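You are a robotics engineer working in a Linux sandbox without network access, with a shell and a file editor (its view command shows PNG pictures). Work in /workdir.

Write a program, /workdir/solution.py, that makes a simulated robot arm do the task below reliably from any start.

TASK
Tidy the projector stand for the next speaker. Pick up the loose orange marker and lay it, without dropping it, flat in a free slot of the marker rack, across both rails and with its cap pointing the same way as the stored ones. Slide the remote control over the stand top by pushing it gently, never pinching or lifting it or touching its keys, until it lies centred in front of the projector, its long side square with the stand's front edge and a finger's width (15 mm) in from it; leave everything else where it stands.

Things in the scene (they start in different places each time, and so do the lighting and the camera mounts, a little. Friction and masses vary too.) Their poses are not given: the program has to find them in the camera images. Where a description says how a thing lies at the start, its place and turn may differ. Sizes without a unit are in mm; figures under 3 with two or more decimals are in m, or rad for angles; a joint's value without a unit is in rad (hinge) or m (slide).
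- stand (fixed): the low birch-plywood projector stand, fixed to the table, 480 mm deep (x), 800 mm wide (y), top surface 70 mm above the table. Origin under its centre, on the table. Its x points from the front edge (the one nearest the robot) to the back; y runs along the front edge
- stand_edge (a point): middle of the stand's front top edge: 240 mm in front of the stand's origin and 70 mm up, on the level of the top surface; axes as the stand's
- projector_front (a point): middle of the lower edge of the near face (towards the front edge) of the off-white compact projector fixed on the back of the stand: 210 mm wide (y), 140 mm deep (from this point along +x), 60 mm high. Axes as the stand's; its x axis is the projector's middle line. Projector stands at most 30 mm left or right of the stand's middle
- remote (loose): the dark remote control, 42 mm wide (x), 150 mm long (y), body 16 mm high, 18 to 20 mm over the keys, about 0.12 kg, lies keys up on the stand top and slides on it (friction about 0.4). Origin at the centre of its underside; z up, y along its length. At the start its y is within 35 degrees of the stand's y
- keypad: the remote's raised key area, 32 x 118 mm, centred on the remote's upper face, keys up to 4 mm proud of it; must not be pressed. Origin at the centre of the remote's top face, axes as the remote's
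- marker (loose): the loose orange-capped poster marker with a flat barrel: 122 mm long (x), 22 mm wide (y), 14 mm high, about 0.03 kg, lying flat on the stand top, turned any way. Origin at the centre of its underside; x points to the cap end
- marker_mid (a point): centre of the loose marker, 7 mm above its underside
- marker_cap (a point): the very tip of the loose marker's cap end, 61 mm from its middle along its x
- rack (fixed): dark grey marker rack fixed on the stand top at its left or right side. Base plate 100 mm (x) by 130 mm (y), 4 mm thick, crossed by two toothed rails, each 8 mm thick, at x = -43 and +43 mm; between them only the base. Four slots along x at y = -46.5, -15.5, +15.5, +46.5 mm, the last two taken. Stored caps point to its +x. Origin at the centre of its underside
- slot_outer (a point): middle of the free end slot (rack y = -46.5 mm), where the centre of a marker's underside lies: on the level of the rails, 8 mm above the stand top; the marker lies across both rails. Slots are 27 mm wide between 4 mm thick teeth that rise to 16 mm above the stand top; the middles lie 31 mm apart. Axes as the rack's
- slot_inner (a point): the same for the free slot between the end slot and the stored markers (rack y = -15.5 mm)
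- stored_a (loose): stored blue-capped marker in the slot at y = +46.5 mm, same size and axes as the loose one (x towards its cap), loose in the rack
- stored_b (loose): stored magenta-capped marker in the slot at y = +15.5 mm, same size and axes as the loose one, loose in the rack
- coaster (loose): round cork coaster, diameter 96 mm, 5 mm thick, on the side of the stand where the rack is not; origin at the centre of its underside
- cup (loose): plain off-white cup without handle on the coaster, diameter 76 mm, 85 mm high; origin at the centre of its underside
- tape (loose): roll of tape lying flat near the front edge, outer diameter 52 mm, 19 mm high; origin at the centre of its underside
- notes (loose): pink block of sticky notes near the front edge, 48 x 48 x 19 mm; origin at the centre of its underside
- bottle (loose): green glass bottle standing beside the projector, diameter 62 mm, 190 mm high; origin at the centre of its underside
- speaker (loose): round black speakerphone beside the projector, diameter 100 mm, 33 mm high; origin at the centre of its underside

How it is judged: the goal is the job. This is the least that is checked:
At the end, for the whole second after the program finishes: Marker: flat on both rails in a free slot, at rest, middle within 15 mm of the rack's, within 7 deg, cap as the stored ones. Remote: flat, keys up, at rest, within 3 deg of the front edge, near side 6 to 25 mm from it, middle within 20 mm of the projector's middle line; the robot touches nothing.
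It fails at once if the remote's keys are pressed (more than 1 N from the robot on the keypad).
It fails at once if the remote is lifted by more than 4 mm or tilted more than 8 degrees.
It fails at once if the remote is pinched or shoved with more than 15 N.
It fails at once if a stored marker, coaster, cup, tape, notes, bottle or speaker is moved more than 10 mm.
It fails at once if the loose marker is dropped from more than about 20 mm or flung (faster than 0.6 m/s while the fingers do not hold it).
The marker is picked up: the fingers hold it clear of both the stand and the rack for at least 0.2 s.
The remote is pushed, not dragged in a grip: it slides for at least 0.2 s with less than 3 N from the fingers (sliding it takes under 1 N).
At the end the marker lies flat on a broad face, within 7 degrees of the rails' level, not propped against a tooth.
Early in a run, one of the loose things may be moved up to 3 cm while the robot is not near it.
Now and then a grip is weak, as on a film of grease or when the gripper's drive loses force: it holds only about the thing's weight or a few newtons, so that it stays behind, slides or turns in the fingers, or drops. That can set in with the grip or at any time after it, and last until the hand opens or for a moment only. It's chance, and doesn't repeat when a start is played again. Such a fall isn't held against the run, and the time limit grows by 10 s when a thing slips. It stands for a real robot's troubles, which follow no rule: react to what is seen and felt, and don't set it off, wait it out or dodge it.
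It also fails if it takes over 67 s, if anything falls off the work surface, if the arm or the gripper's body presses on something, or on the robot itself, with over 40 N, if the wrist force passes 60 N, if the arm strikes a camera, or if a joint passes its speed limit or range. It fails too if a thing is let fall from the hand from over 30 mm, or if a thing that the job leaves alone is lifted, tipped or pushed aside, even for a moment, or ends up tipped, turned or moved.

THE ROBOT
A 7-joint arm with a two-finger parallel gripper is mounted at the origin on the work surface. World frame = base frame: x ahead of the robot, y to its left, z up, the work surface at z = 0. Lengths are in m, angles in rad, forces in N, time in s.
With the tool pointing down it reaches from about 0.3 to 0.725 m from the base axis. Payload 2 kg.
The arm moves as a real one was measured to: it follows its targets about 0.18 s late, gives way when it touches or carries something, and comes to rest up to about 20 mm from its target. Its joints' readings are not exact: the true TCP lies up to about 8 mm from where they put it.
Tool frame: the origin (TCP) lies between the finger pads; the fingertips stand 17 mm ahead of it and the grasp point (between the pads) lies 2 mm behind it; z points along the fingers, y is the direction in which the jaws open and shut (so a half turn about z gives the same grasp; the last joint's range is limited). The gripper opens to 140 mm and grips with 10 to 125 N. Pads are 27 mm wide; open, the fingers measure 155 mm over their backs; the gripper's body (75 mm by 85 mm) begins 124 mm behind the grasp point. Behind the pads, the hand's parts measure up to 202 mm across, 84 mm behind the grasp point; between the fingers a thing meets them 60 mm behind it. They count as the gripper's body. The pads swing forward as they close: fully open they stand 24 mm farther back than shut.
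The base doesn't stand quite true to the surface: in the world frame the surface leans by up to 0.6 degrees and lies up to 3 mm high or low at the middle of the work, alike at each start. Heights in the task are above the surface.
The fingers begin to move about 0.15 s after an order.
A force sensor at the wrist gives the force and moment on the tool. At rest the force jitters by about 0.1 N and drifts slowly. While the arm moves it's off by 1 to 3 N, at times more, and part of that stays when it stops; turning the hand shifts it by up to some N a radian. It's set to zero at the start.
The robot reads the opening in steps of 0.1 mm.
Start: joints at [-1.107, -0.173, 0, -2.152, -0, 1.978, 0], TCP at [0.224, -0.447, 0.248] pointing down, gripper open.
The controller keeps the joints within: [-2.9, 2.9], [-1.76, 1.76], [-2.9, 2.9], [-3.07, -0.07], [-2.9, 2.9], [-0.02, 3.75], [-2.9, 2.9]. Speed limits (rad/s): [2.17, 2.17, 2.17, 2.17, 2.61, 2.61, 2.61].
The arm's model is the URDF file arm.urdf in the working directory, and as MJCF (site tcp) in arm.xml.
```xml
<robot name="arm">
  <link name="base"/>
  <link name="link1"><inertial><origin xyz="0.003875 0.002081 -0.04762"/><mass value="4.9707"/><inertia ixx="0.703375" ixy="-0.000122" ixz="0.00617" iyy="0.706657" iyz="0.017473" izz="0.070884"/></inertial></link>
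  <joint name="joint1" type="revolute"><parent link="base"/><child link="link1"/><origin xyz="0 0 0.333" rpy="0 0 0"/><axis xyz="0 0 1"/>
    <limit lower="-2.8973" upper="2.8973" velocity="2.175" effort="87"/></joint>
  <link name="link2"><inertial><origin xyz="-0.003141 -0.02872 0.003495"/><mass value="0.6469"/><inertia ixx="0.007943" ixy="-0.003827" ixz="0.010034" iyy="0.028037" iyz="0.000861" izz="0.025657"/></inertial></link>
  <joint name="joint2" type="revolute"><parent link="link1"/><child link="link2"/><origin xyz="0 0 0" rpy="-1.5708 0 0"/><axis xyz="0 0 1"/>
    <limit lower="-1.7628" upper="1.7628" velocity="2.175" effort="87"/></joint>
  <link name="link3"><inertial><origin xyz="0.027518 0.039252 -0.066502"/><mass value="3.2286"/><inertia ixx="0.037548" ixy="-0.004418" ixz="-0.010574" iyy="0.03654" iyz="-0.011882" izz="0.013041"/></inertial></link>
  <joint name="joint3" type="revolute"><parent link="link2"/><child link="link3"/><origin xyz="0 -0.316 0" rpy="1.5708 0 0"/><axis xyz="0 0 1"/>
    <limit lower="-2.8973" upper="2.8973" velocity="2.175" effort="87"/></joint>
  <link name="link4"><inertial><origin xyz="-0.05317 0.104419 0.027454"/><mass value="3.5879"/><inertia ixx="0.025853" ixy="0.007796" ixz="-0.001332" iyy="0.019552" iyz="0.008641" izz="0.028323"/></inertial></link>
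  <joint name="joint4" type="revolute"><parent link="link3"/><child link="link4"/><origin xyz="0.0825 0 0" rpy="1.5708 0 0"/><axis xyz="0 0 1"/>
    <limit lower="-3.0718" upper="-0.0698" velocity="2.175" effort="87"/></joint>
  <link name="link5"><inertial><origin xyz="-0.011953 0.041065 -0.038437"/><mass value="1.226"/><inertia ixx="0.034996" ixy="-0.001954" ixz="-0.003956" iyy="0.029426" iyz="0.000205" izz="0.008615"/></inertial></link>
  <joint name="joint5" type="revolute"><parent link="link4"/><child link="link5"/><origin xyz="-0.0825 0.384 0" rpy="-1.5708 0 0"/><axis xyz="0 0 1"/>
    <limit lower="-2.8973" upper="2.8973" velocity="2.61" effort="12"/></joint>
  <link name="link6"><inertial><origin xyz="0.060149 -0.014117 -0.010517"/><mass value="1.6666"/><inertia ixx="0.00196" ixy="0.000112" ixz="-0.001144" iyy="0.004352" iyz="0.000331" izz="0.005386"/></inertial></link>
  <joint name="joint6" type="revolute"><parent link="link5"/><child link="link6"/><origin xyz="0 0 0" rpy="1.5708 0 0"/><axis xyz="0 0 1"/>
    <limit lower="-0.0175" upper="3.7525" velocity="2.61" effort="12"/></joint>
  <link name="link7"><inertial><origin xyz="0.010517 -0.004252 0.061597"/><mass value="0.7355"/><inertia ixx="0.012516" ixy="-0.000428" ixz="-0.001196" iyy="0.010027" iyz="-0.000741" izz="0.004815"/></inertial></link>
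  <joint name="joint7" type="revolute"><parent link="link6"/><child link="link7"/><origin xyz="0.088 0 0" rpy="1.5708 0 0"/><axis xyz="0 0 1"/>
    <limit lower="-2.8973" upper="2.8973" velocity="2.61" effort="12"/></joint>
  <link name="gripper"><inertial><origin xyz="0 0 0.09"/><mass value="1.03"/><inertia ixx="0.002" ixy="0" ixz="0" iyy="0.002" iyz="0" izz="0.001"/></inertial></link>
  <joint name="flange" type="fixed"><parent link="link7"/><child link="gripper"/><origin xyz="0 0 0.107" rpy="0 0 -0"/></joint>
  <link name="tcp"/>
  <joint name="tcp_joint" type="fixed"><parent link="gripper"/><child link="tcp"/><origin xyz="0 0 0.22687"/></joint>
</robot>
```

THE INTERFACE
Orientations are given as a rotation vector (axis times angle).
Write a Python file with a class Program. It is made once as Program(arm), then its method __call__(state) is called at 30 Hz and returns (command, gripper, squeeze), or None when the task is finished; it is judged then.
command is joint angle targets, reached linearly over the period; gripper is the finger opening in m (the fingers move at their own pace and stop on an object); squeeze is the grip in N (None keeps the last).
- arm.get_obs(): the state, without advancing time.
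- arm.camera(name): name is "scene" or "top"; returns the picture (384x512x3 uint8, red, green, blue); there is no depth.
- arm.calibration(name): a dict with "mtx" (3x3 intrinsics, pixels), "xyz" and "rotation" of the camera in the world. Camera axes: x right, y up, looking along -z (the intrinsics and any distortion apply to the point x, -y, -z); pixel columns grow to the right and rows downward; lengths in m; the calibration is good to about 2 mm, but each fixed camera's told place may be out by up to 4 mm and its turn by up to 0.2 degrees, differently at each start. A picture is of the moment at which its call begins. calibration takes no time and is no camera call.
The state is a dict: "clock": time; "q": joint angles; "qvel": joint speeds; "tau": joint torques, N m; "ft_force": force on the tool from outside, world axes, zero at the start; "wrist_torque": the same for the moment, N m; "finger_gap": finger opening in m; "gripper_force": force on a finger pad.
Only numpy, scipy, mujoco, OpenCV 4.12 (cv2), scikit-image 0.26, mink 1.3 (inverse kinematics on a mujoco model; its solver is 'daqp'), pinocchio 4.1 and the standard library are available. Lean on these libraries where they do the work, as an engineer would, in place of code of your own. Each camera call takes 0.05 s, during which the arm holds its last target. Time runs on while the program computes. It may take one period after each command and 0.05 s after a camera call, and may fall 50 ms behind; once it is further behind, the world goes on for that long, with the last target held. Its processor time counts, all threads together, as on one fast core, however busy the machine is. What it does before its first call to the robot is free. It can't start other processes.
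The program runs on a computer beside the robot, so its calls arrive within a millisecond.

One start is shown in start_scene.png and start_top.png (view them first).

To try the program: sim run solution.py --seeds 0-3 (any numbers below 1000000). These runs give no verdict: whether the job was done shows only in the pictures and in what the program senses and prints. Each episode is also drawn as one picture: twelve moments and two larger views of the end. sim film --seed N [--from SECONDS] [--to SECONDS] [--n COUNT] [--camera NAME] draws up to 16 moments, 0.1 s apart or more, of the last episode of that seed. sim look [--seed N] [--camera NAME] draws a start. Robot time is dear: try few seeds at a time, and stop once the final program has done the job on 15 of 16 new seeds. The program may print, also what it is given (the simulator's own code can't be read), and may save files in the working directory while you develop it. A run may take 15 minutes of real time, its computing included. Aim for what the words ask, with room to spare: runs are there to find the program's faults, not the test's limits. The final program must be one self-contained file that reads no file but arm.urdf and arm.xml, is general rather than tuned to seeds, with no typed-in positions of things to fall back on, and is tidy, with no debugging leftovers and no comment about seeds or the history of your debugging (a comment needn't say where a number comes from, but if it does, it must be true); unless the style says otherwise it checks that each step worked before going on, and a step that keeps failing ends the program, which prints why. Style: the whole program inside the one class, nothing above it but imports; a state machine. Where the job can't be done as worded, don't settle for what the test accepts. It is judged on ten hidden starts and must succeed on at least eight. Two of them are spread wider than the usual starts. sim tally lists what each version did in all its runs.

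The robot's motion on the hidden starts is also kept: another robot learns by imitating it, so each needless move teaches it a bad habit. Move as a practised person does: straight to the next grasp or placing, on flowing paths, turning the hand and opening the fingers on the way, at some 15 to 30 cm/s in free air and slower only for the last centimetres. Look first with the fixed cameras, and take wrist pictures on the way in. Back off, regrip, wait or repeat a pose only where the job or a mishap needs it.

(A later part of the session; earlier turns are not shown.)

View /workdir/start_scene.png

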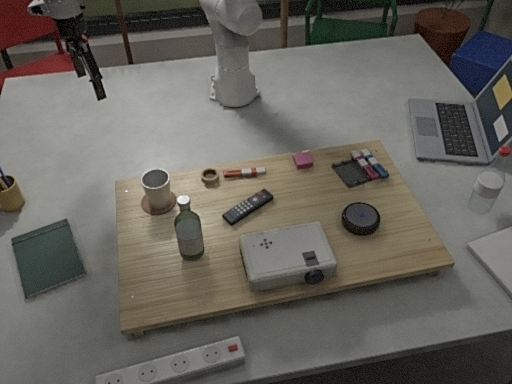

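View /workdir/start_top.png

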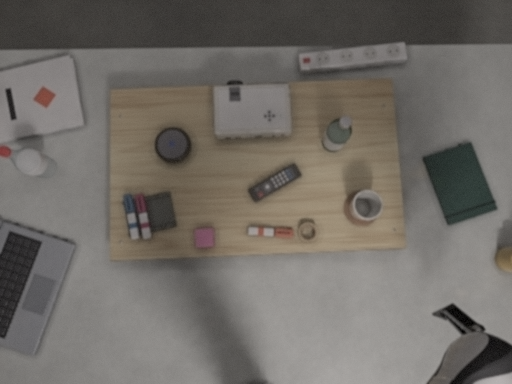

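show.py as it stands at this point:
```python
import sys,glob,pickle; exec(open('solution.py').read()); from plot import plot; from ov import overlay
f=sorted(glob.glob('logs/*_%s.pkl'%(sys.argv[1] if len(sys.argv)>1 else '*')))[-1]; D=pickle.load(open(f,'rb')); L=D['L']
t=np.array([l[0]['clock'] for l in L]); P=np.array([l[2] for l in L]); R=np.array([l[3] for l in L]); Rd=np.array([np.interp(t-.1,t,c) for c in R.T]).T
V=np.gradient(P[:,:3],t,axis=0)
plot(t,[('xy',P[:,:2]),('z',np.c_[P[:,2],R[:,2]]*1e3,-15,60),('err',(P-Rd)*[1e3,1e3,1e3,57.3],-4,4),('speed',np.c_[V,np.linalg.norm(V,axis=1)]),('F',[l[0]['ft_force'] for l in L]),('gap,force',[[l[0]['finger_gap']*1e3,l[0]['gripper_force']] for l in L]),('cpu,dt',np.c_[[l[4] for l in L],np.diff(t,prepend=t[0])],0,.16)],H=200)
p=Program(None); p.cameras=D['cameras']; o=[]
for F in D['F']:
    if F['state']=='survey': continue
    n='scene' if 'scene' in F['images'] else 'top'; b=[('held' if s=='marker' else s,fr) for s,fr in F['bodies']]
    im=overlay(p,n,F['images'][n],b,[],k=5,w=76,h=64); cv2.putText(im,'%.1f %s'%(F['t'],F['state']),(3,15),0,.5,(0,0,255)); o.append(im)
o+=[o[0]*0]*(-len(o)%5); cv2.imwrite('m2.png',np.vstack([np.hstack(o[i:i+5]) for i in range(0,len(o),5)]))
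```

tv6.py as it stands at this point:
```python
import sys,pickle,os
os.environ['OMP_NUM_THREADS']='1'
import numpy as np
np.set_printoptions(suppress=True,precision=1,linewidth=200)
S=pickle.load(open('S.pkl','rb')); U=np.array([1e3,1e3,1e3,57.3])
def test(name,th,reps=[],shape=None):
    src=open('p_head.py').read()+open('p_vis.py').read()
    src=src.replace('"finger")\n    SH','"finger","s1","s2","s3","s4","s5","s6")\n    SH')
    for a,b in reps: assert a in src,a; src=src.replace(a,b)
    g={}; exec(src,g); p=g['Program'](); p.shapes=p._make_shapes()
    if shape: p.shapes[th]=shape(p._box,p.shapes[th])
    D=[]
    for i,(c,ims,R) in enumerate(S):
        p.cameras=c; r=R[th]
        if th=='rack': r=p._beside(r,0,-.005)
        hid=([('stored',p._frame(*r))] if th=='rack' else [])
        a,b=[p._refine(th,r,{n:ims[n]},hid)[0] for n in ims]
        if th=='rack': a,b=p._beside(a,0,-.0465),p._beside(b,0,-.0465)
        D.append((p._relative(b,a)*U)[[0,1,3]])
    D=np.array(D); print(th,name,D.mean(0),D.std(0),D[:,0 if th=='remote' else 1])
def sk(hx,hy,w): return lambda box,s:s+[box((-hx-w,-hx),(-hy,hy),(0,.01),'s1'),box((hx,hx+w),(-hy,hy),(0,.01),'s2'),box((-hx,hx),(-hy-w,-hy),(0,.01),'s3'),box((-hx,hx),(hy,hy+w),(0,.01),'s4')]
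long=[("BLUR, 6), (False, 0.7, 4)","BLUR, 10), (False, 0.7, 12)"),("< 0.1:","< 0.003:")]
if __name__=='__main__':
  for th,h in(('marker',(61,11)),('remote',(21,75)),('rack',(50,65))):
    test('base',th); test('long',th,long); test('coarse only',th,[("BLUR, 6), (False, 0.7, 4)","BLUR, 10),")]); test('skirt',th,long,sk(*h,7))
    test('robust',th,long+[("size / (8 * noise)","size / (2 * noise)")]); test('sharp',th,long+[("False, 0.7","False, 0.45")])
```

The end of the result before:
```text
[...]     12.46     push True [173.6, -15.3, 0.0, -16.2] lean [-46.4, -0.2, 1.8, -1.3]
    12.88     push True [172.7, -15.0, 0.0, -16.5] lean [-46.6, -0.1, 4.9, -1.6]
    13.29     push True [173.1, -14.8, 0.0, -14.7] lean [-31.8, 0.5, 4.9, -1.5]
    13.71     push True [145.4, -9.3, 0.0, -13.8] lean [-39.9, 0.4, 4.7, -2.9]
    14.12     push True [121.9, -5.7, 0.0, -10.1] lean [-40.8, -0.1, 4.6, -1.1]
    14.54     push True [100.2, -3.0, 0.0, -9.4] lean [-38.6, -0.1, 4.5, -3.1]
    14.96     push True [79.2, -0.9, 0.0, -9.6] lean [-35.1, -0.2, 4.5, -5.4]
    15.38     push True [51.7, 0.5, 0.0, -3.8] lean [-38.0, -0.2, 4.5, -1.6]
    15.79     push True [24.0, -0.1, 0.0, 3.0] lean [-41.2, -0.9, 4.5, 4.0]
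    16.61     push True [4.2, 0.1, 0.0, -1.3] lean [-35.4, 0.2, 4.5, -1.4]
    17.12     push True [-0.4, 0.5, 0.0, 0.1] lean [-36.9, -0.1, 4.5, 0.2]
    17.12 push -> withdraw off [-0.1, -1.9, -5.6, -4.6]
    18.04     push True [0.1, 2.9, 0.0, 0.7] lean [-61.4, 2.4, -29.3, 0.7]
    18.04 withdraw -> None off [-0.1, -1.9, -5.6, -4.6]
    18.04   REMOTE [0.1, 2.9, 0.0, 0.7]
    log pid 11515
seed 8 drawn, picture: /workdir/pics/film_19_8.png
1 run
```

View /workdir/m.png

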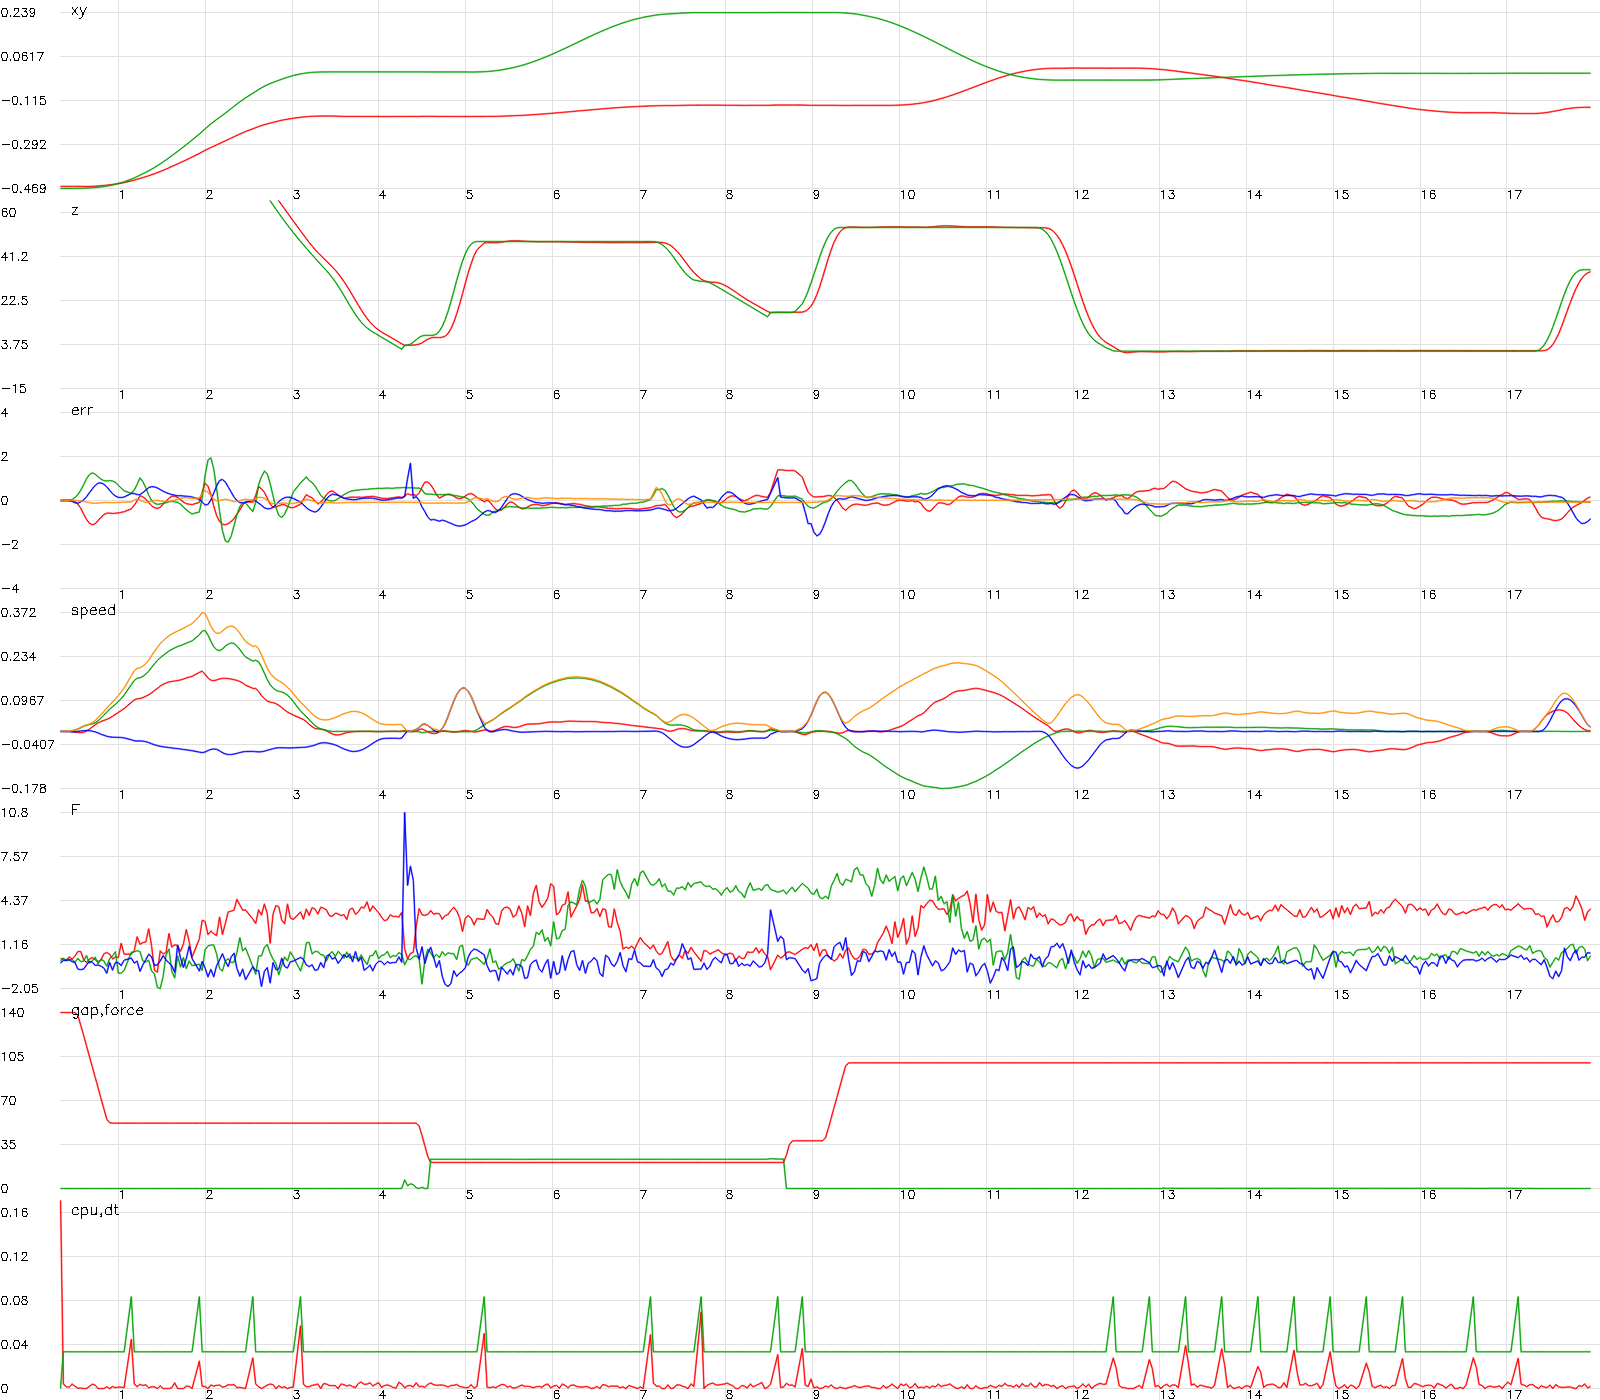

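```bash
cd /workdir; sed -i "s/    if F\['state'\]=='survey': continue/    if F['state']=='survey' or (len(sys.argv)>2 and F['state'] not in sys.argv[2]): continue/" show.py; python show.py 11515; cp m2.png m3.png; python show.py 7698 carry,seat,release; cp m2.png m4.png;  python show.py 9553 carry,seat,release; python -c "
import cv2,numpy as np
cv2.imwrite('m2.png',np.vstack([cv2.imread('m4.png'),cv2.imread('m2.png')]))"
```

View /workdir/m3.png

View /workdir/m2.png

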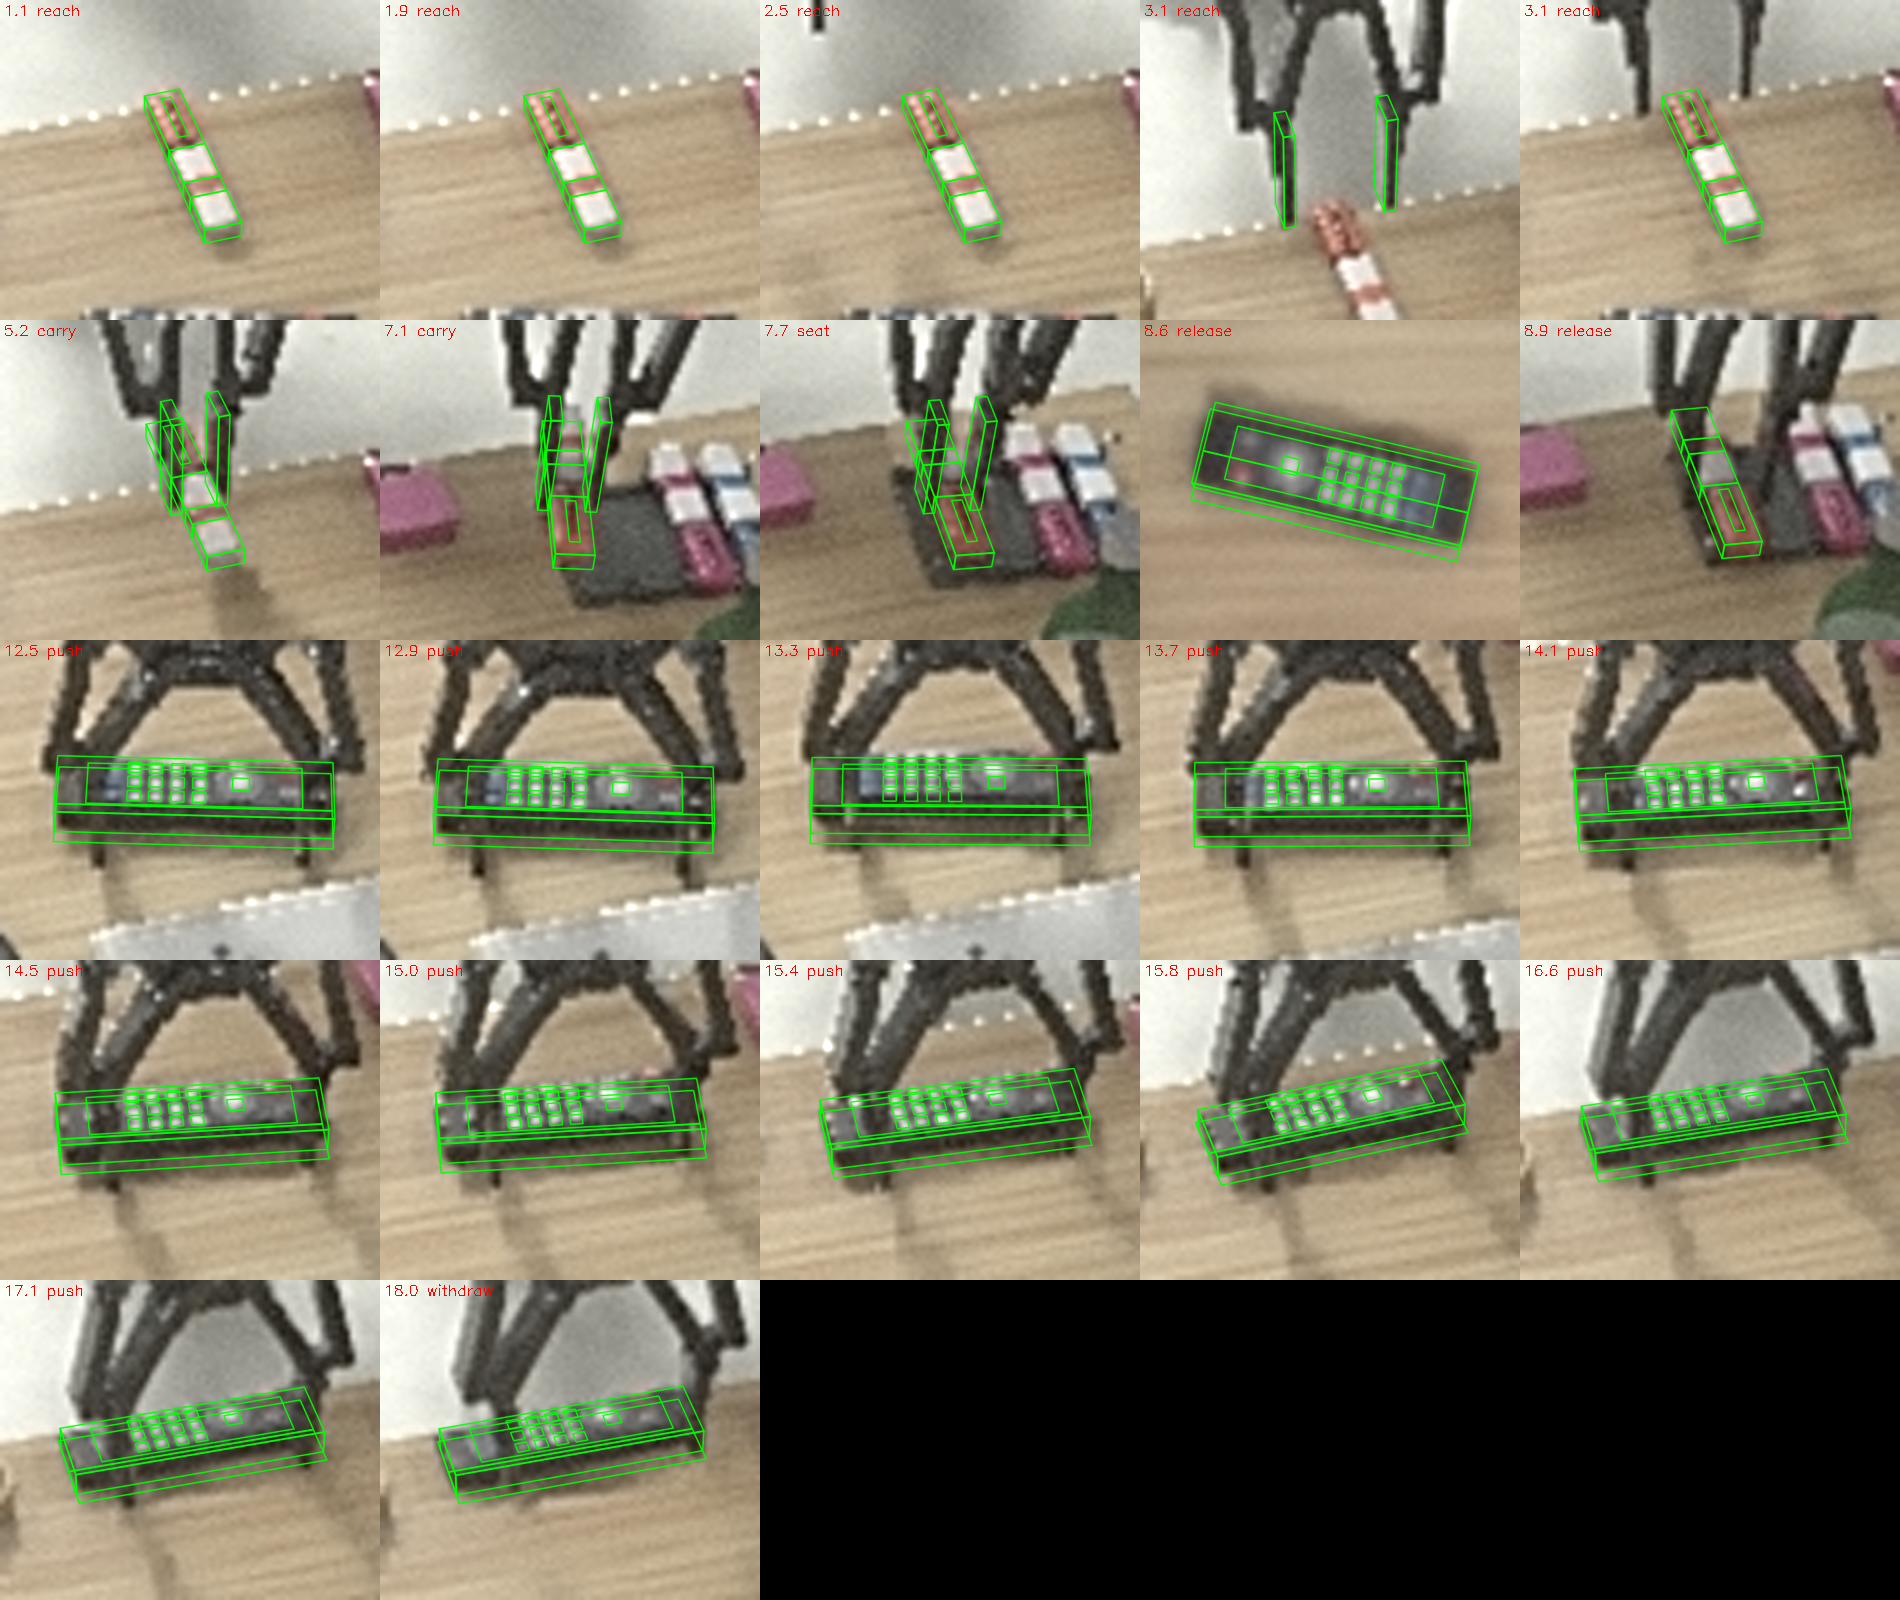

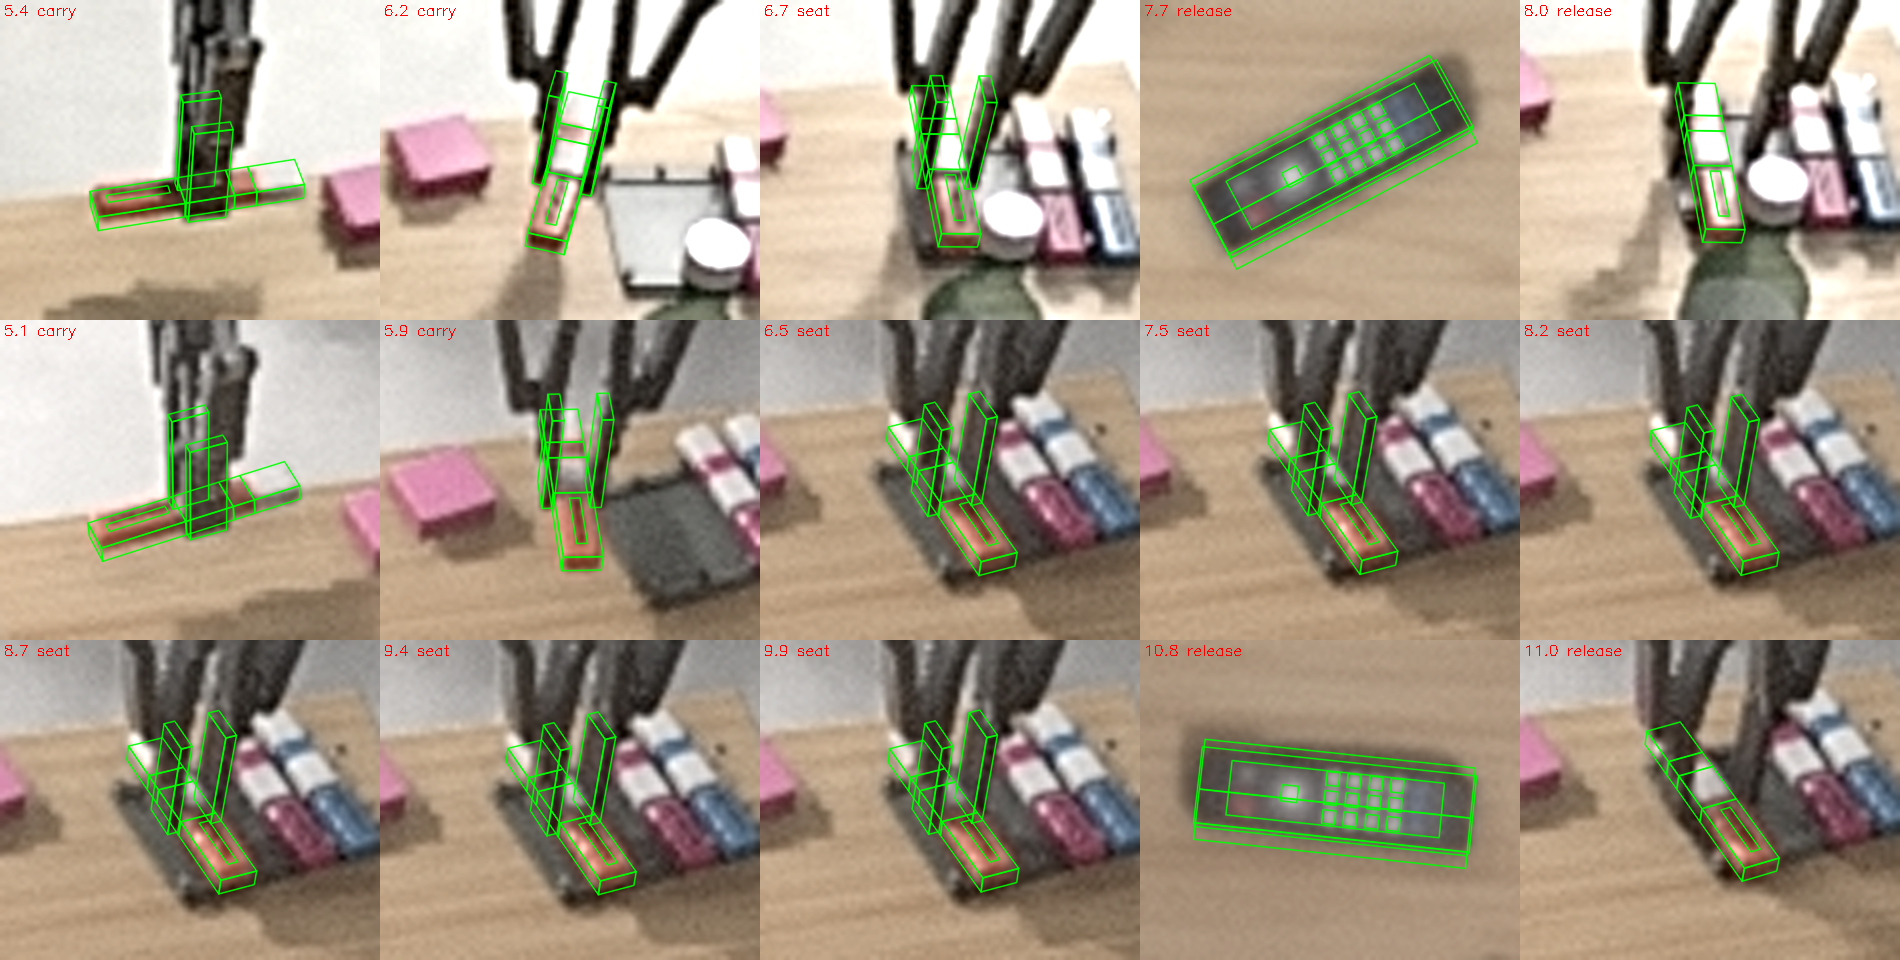

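```bash
cd /workdir; cat > tv11.py <<'E'
import pickle,os
os.environ['OMP_NUM_THREADS']='1'
src=open('solution.py').read(); exec(src)
np.set_printoptions(suppress=True,precision=1,linewidth=200)
S=pickle.load(open('S.pkl','rb')); p=Program(None); out=[]; T=[]
for i,(c,ims,R) in enumerate(S):
    p.cameras=c; r=p._beside(R['rack'],0,-.005); a=p._refine('rack',r,ims,[('stored',p._frame(*r))])[0]; o=[];row=[]
    for n in ims:
        for y0 in(.0155,.0465):
            ys=np.arange(-.009,.009,.0001); X,Y=np.meshgrid(np.arange(.02,.045,.001),y0+ys,indexing='ij')
            uv=np.float32(p._project(c[n]@p._frame(*a),np.dstack([X,Y,X*0+.0225]))); pr=cv2.remap(ims[n]@p.BRIGHTNESS,uv[...,0],uv[...,1],cv2.INTER_LANCZOS4).mean(0)
            g=ndimage.gaussian_filter1d(pr,15,order=2,mode='nearest'); o.append(ys[30+g[30:-30].argmax()]*1e3)
        X,Y=np.meshgrid(np.arange(.08,-.08,-.0004),np.arange(.08,-.08,-.0004),indexing='ij')
        if n=='top':
            uv=np.float32(p._project(c[n]@p._frame(*a),np.dstack([X,Y,X*0+.004]))); im=cv2.convertScaleAbs(cv2.remap(ims[n],uv[...,0],uv[...,1],cv2.INTER_CUBIC)[...,::-1],alpha=1.6)
            for x,y in((75,37),(75,362),(325,37),(325,362)): cv2.drawMarker(im,(y,x),(0,255,0),0,30)
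            cv2.putText(im,str(i),(5,20),0,.7,(0,0,255),2); out.append(im)
    print(i,'L' if a[1]>0 else 'R',np.array(o),round(a[3]*57.3,1)); T.append(p._beside(a,0,np.mean(o[:2])/1e3))
cv2.imwrite('m.png',np.vstack([np.hstack((out+out)[i*5:i*5+5]) for i in range(3)])); pickle.dump(T,open('T.pkl','wb'))
E
python tv11.py
```

View /workdir/m.png

```text
0 L [-1.4 -1.7 -1.5 -1.6] -13.1
1 R [0.2 0.6 0.3 0.1] 0.4
2 L [-0.7 -0.6  0.2  0.1] -10.2
3 L [-1.2 -1.2 -1.3 -1.1] 1.4
4 R [-0.4 -0.1 -1.  -2.2] -0.9
5 L [-0.3 -0.2 -2.1 -0.5] -7.4
6 L [-0.6 -0.7  0.1  0.2] 9.0
7 R [-0.6 -0.7  0.9 -0.6] -6.2
8 L [ 0.3  0.4  2.2 -1.5] -7.3
9 L [-0.  -0.2 -0.2 -0.1] -12.1
10 R [-0.5 -0.3  0.6  1.3] -5.2
11 R [-0.8 -1.1 -1.5 -1.2] 0.9
12 R [-0.   0.4 -1.3 -2.9] 0.3
13 R [ 0.4  0.1 -0.6 -0.5] 8.9
```

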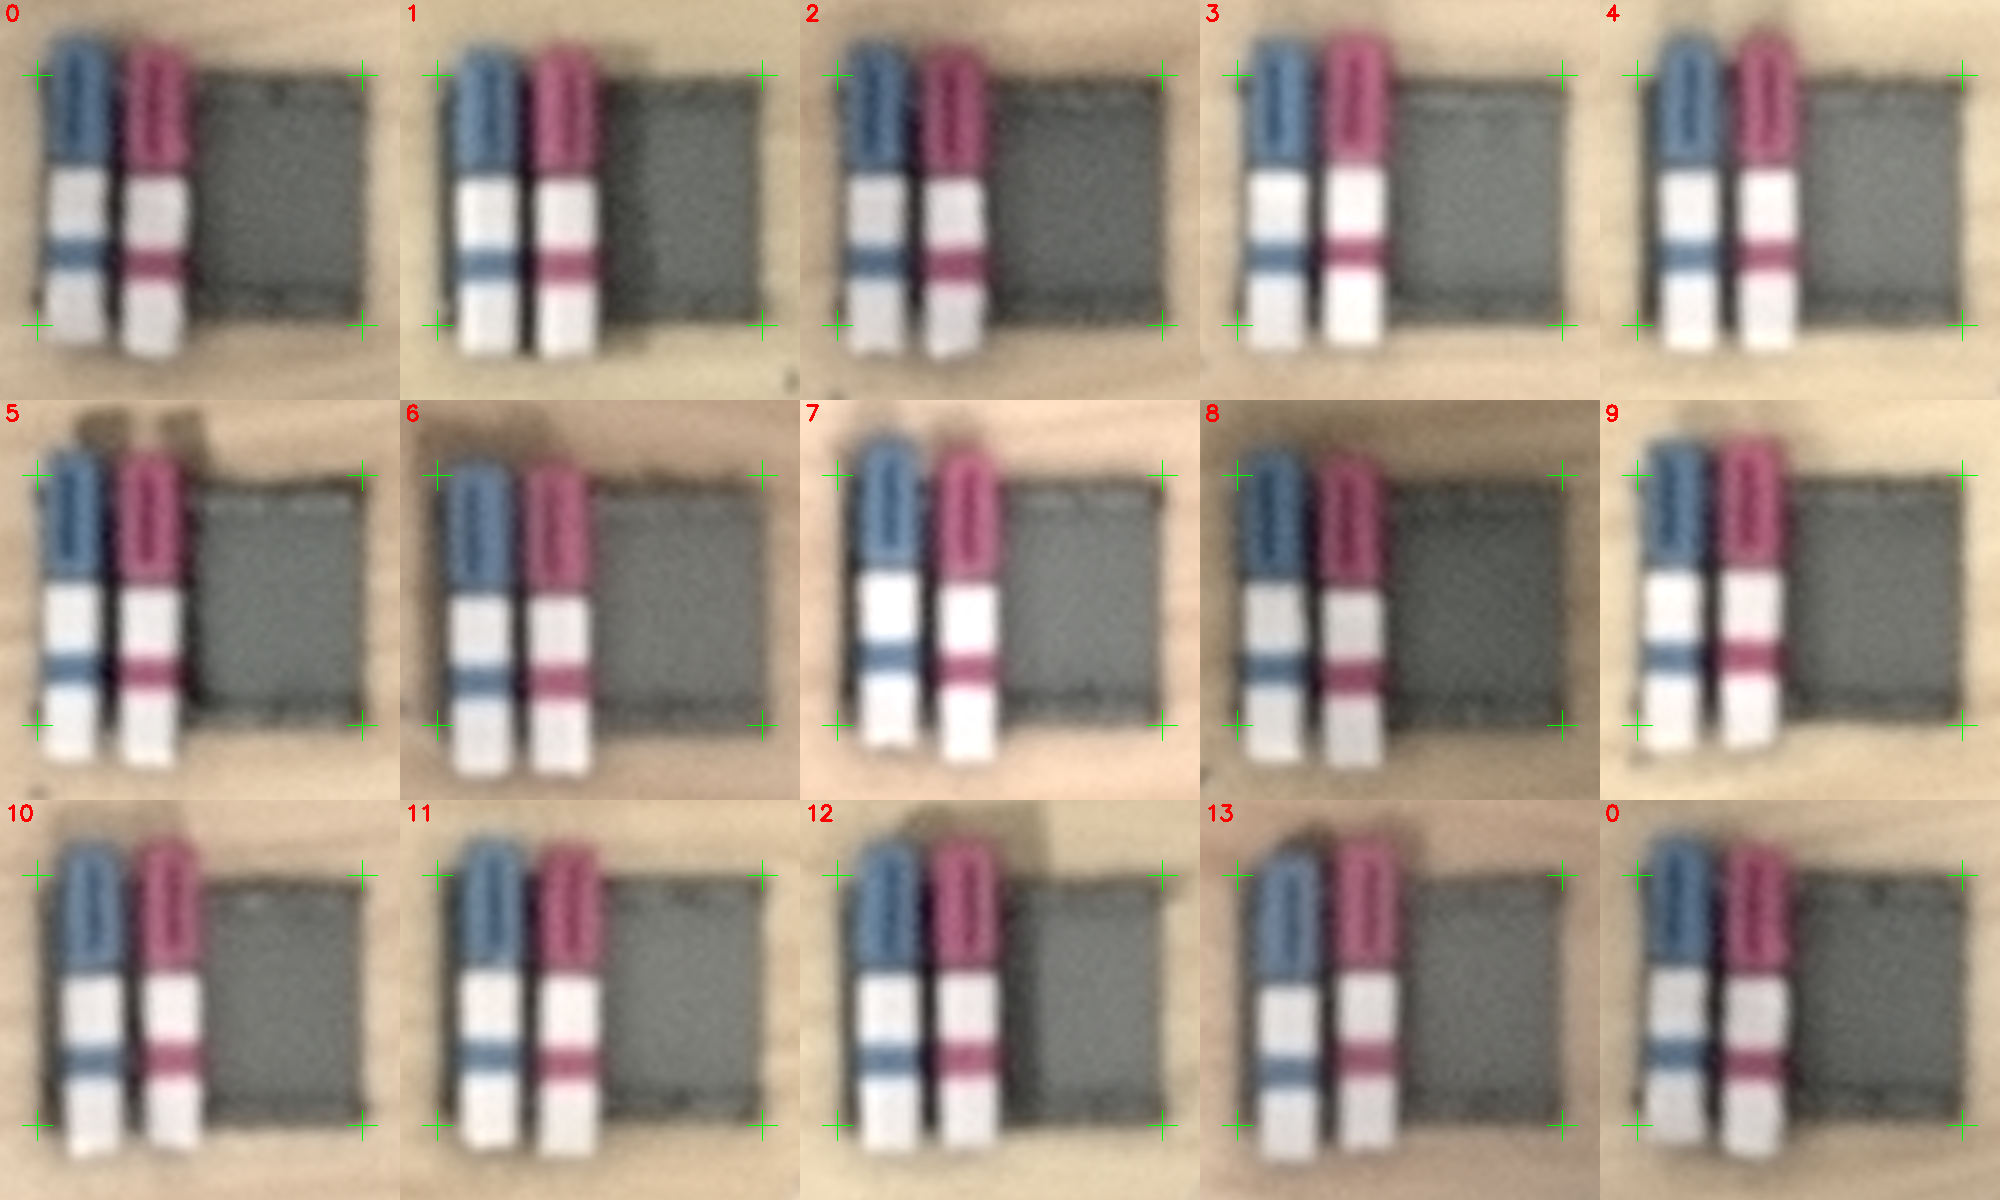

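```bash
cd /workdir; cat > tv12.py <<'E'
import pickle,os
exec(open('solution.py').read())
S=pickle.load(open('S.pkl','rb')); T=pickle.load(open('T.pkl','rb')); p=Program(None); out=[]
for i,(c,ims,R) in enumerate(S):
    if i in(8,12): continue
    a=T[i]; M=c['scene']@p._frame(*a); eye=-np.linalg.solve(M[:,:3],M[:,3]); sl=(eye[1]-.0155)/(eye[2]-.022)
    im=np.full((330,480,3),255,np.uint8); ys=np.arange(-.024,.024,.0001)
    for y,col in((-11,0),(11,0),(np.sign(sl)*11+14*sl,180),(0,220)): cv2.line(im,(int(240+y*10),0),(int(240+y*10),330),(col,)*3)
    for x0,x1,ch,k,col in((-.014,.0,p.BRIGHTNESS,1.2,(0,0,0)),(.022,.042,p.BRIGHTNESS,1.2,(255,0,0)),(.022,.042,p.REDNESS,4,(0,0,255))):
        X,Y=np.meshgrid(np.arange(x0,x1,.001),.0155+ys,indexing='ij')
        uv=np.float32(p._project(M,np.dstack([X,Y,X*0+.022]))); pr=cv2.remap(ims['scene']@ch,uv[...,0],uv[...,1],cv2.INTER_LANCZOS4).mean(0)
        cv2.polylines(im,[np.int32(np.c_[np.arange(len(ys)),320-pr*k])],False,col,2)
    cv2.putText(im,'%d %.2f'%(i,sl),(5,20),0,.7,(0,0,255),2); out.append(im)
cv2.imwrite('m.png',np.vstack([np.hstack(out[i*4:i*4+4]) for i in range(3)]))
E
python tv12.py
```

View /workdir/m.png

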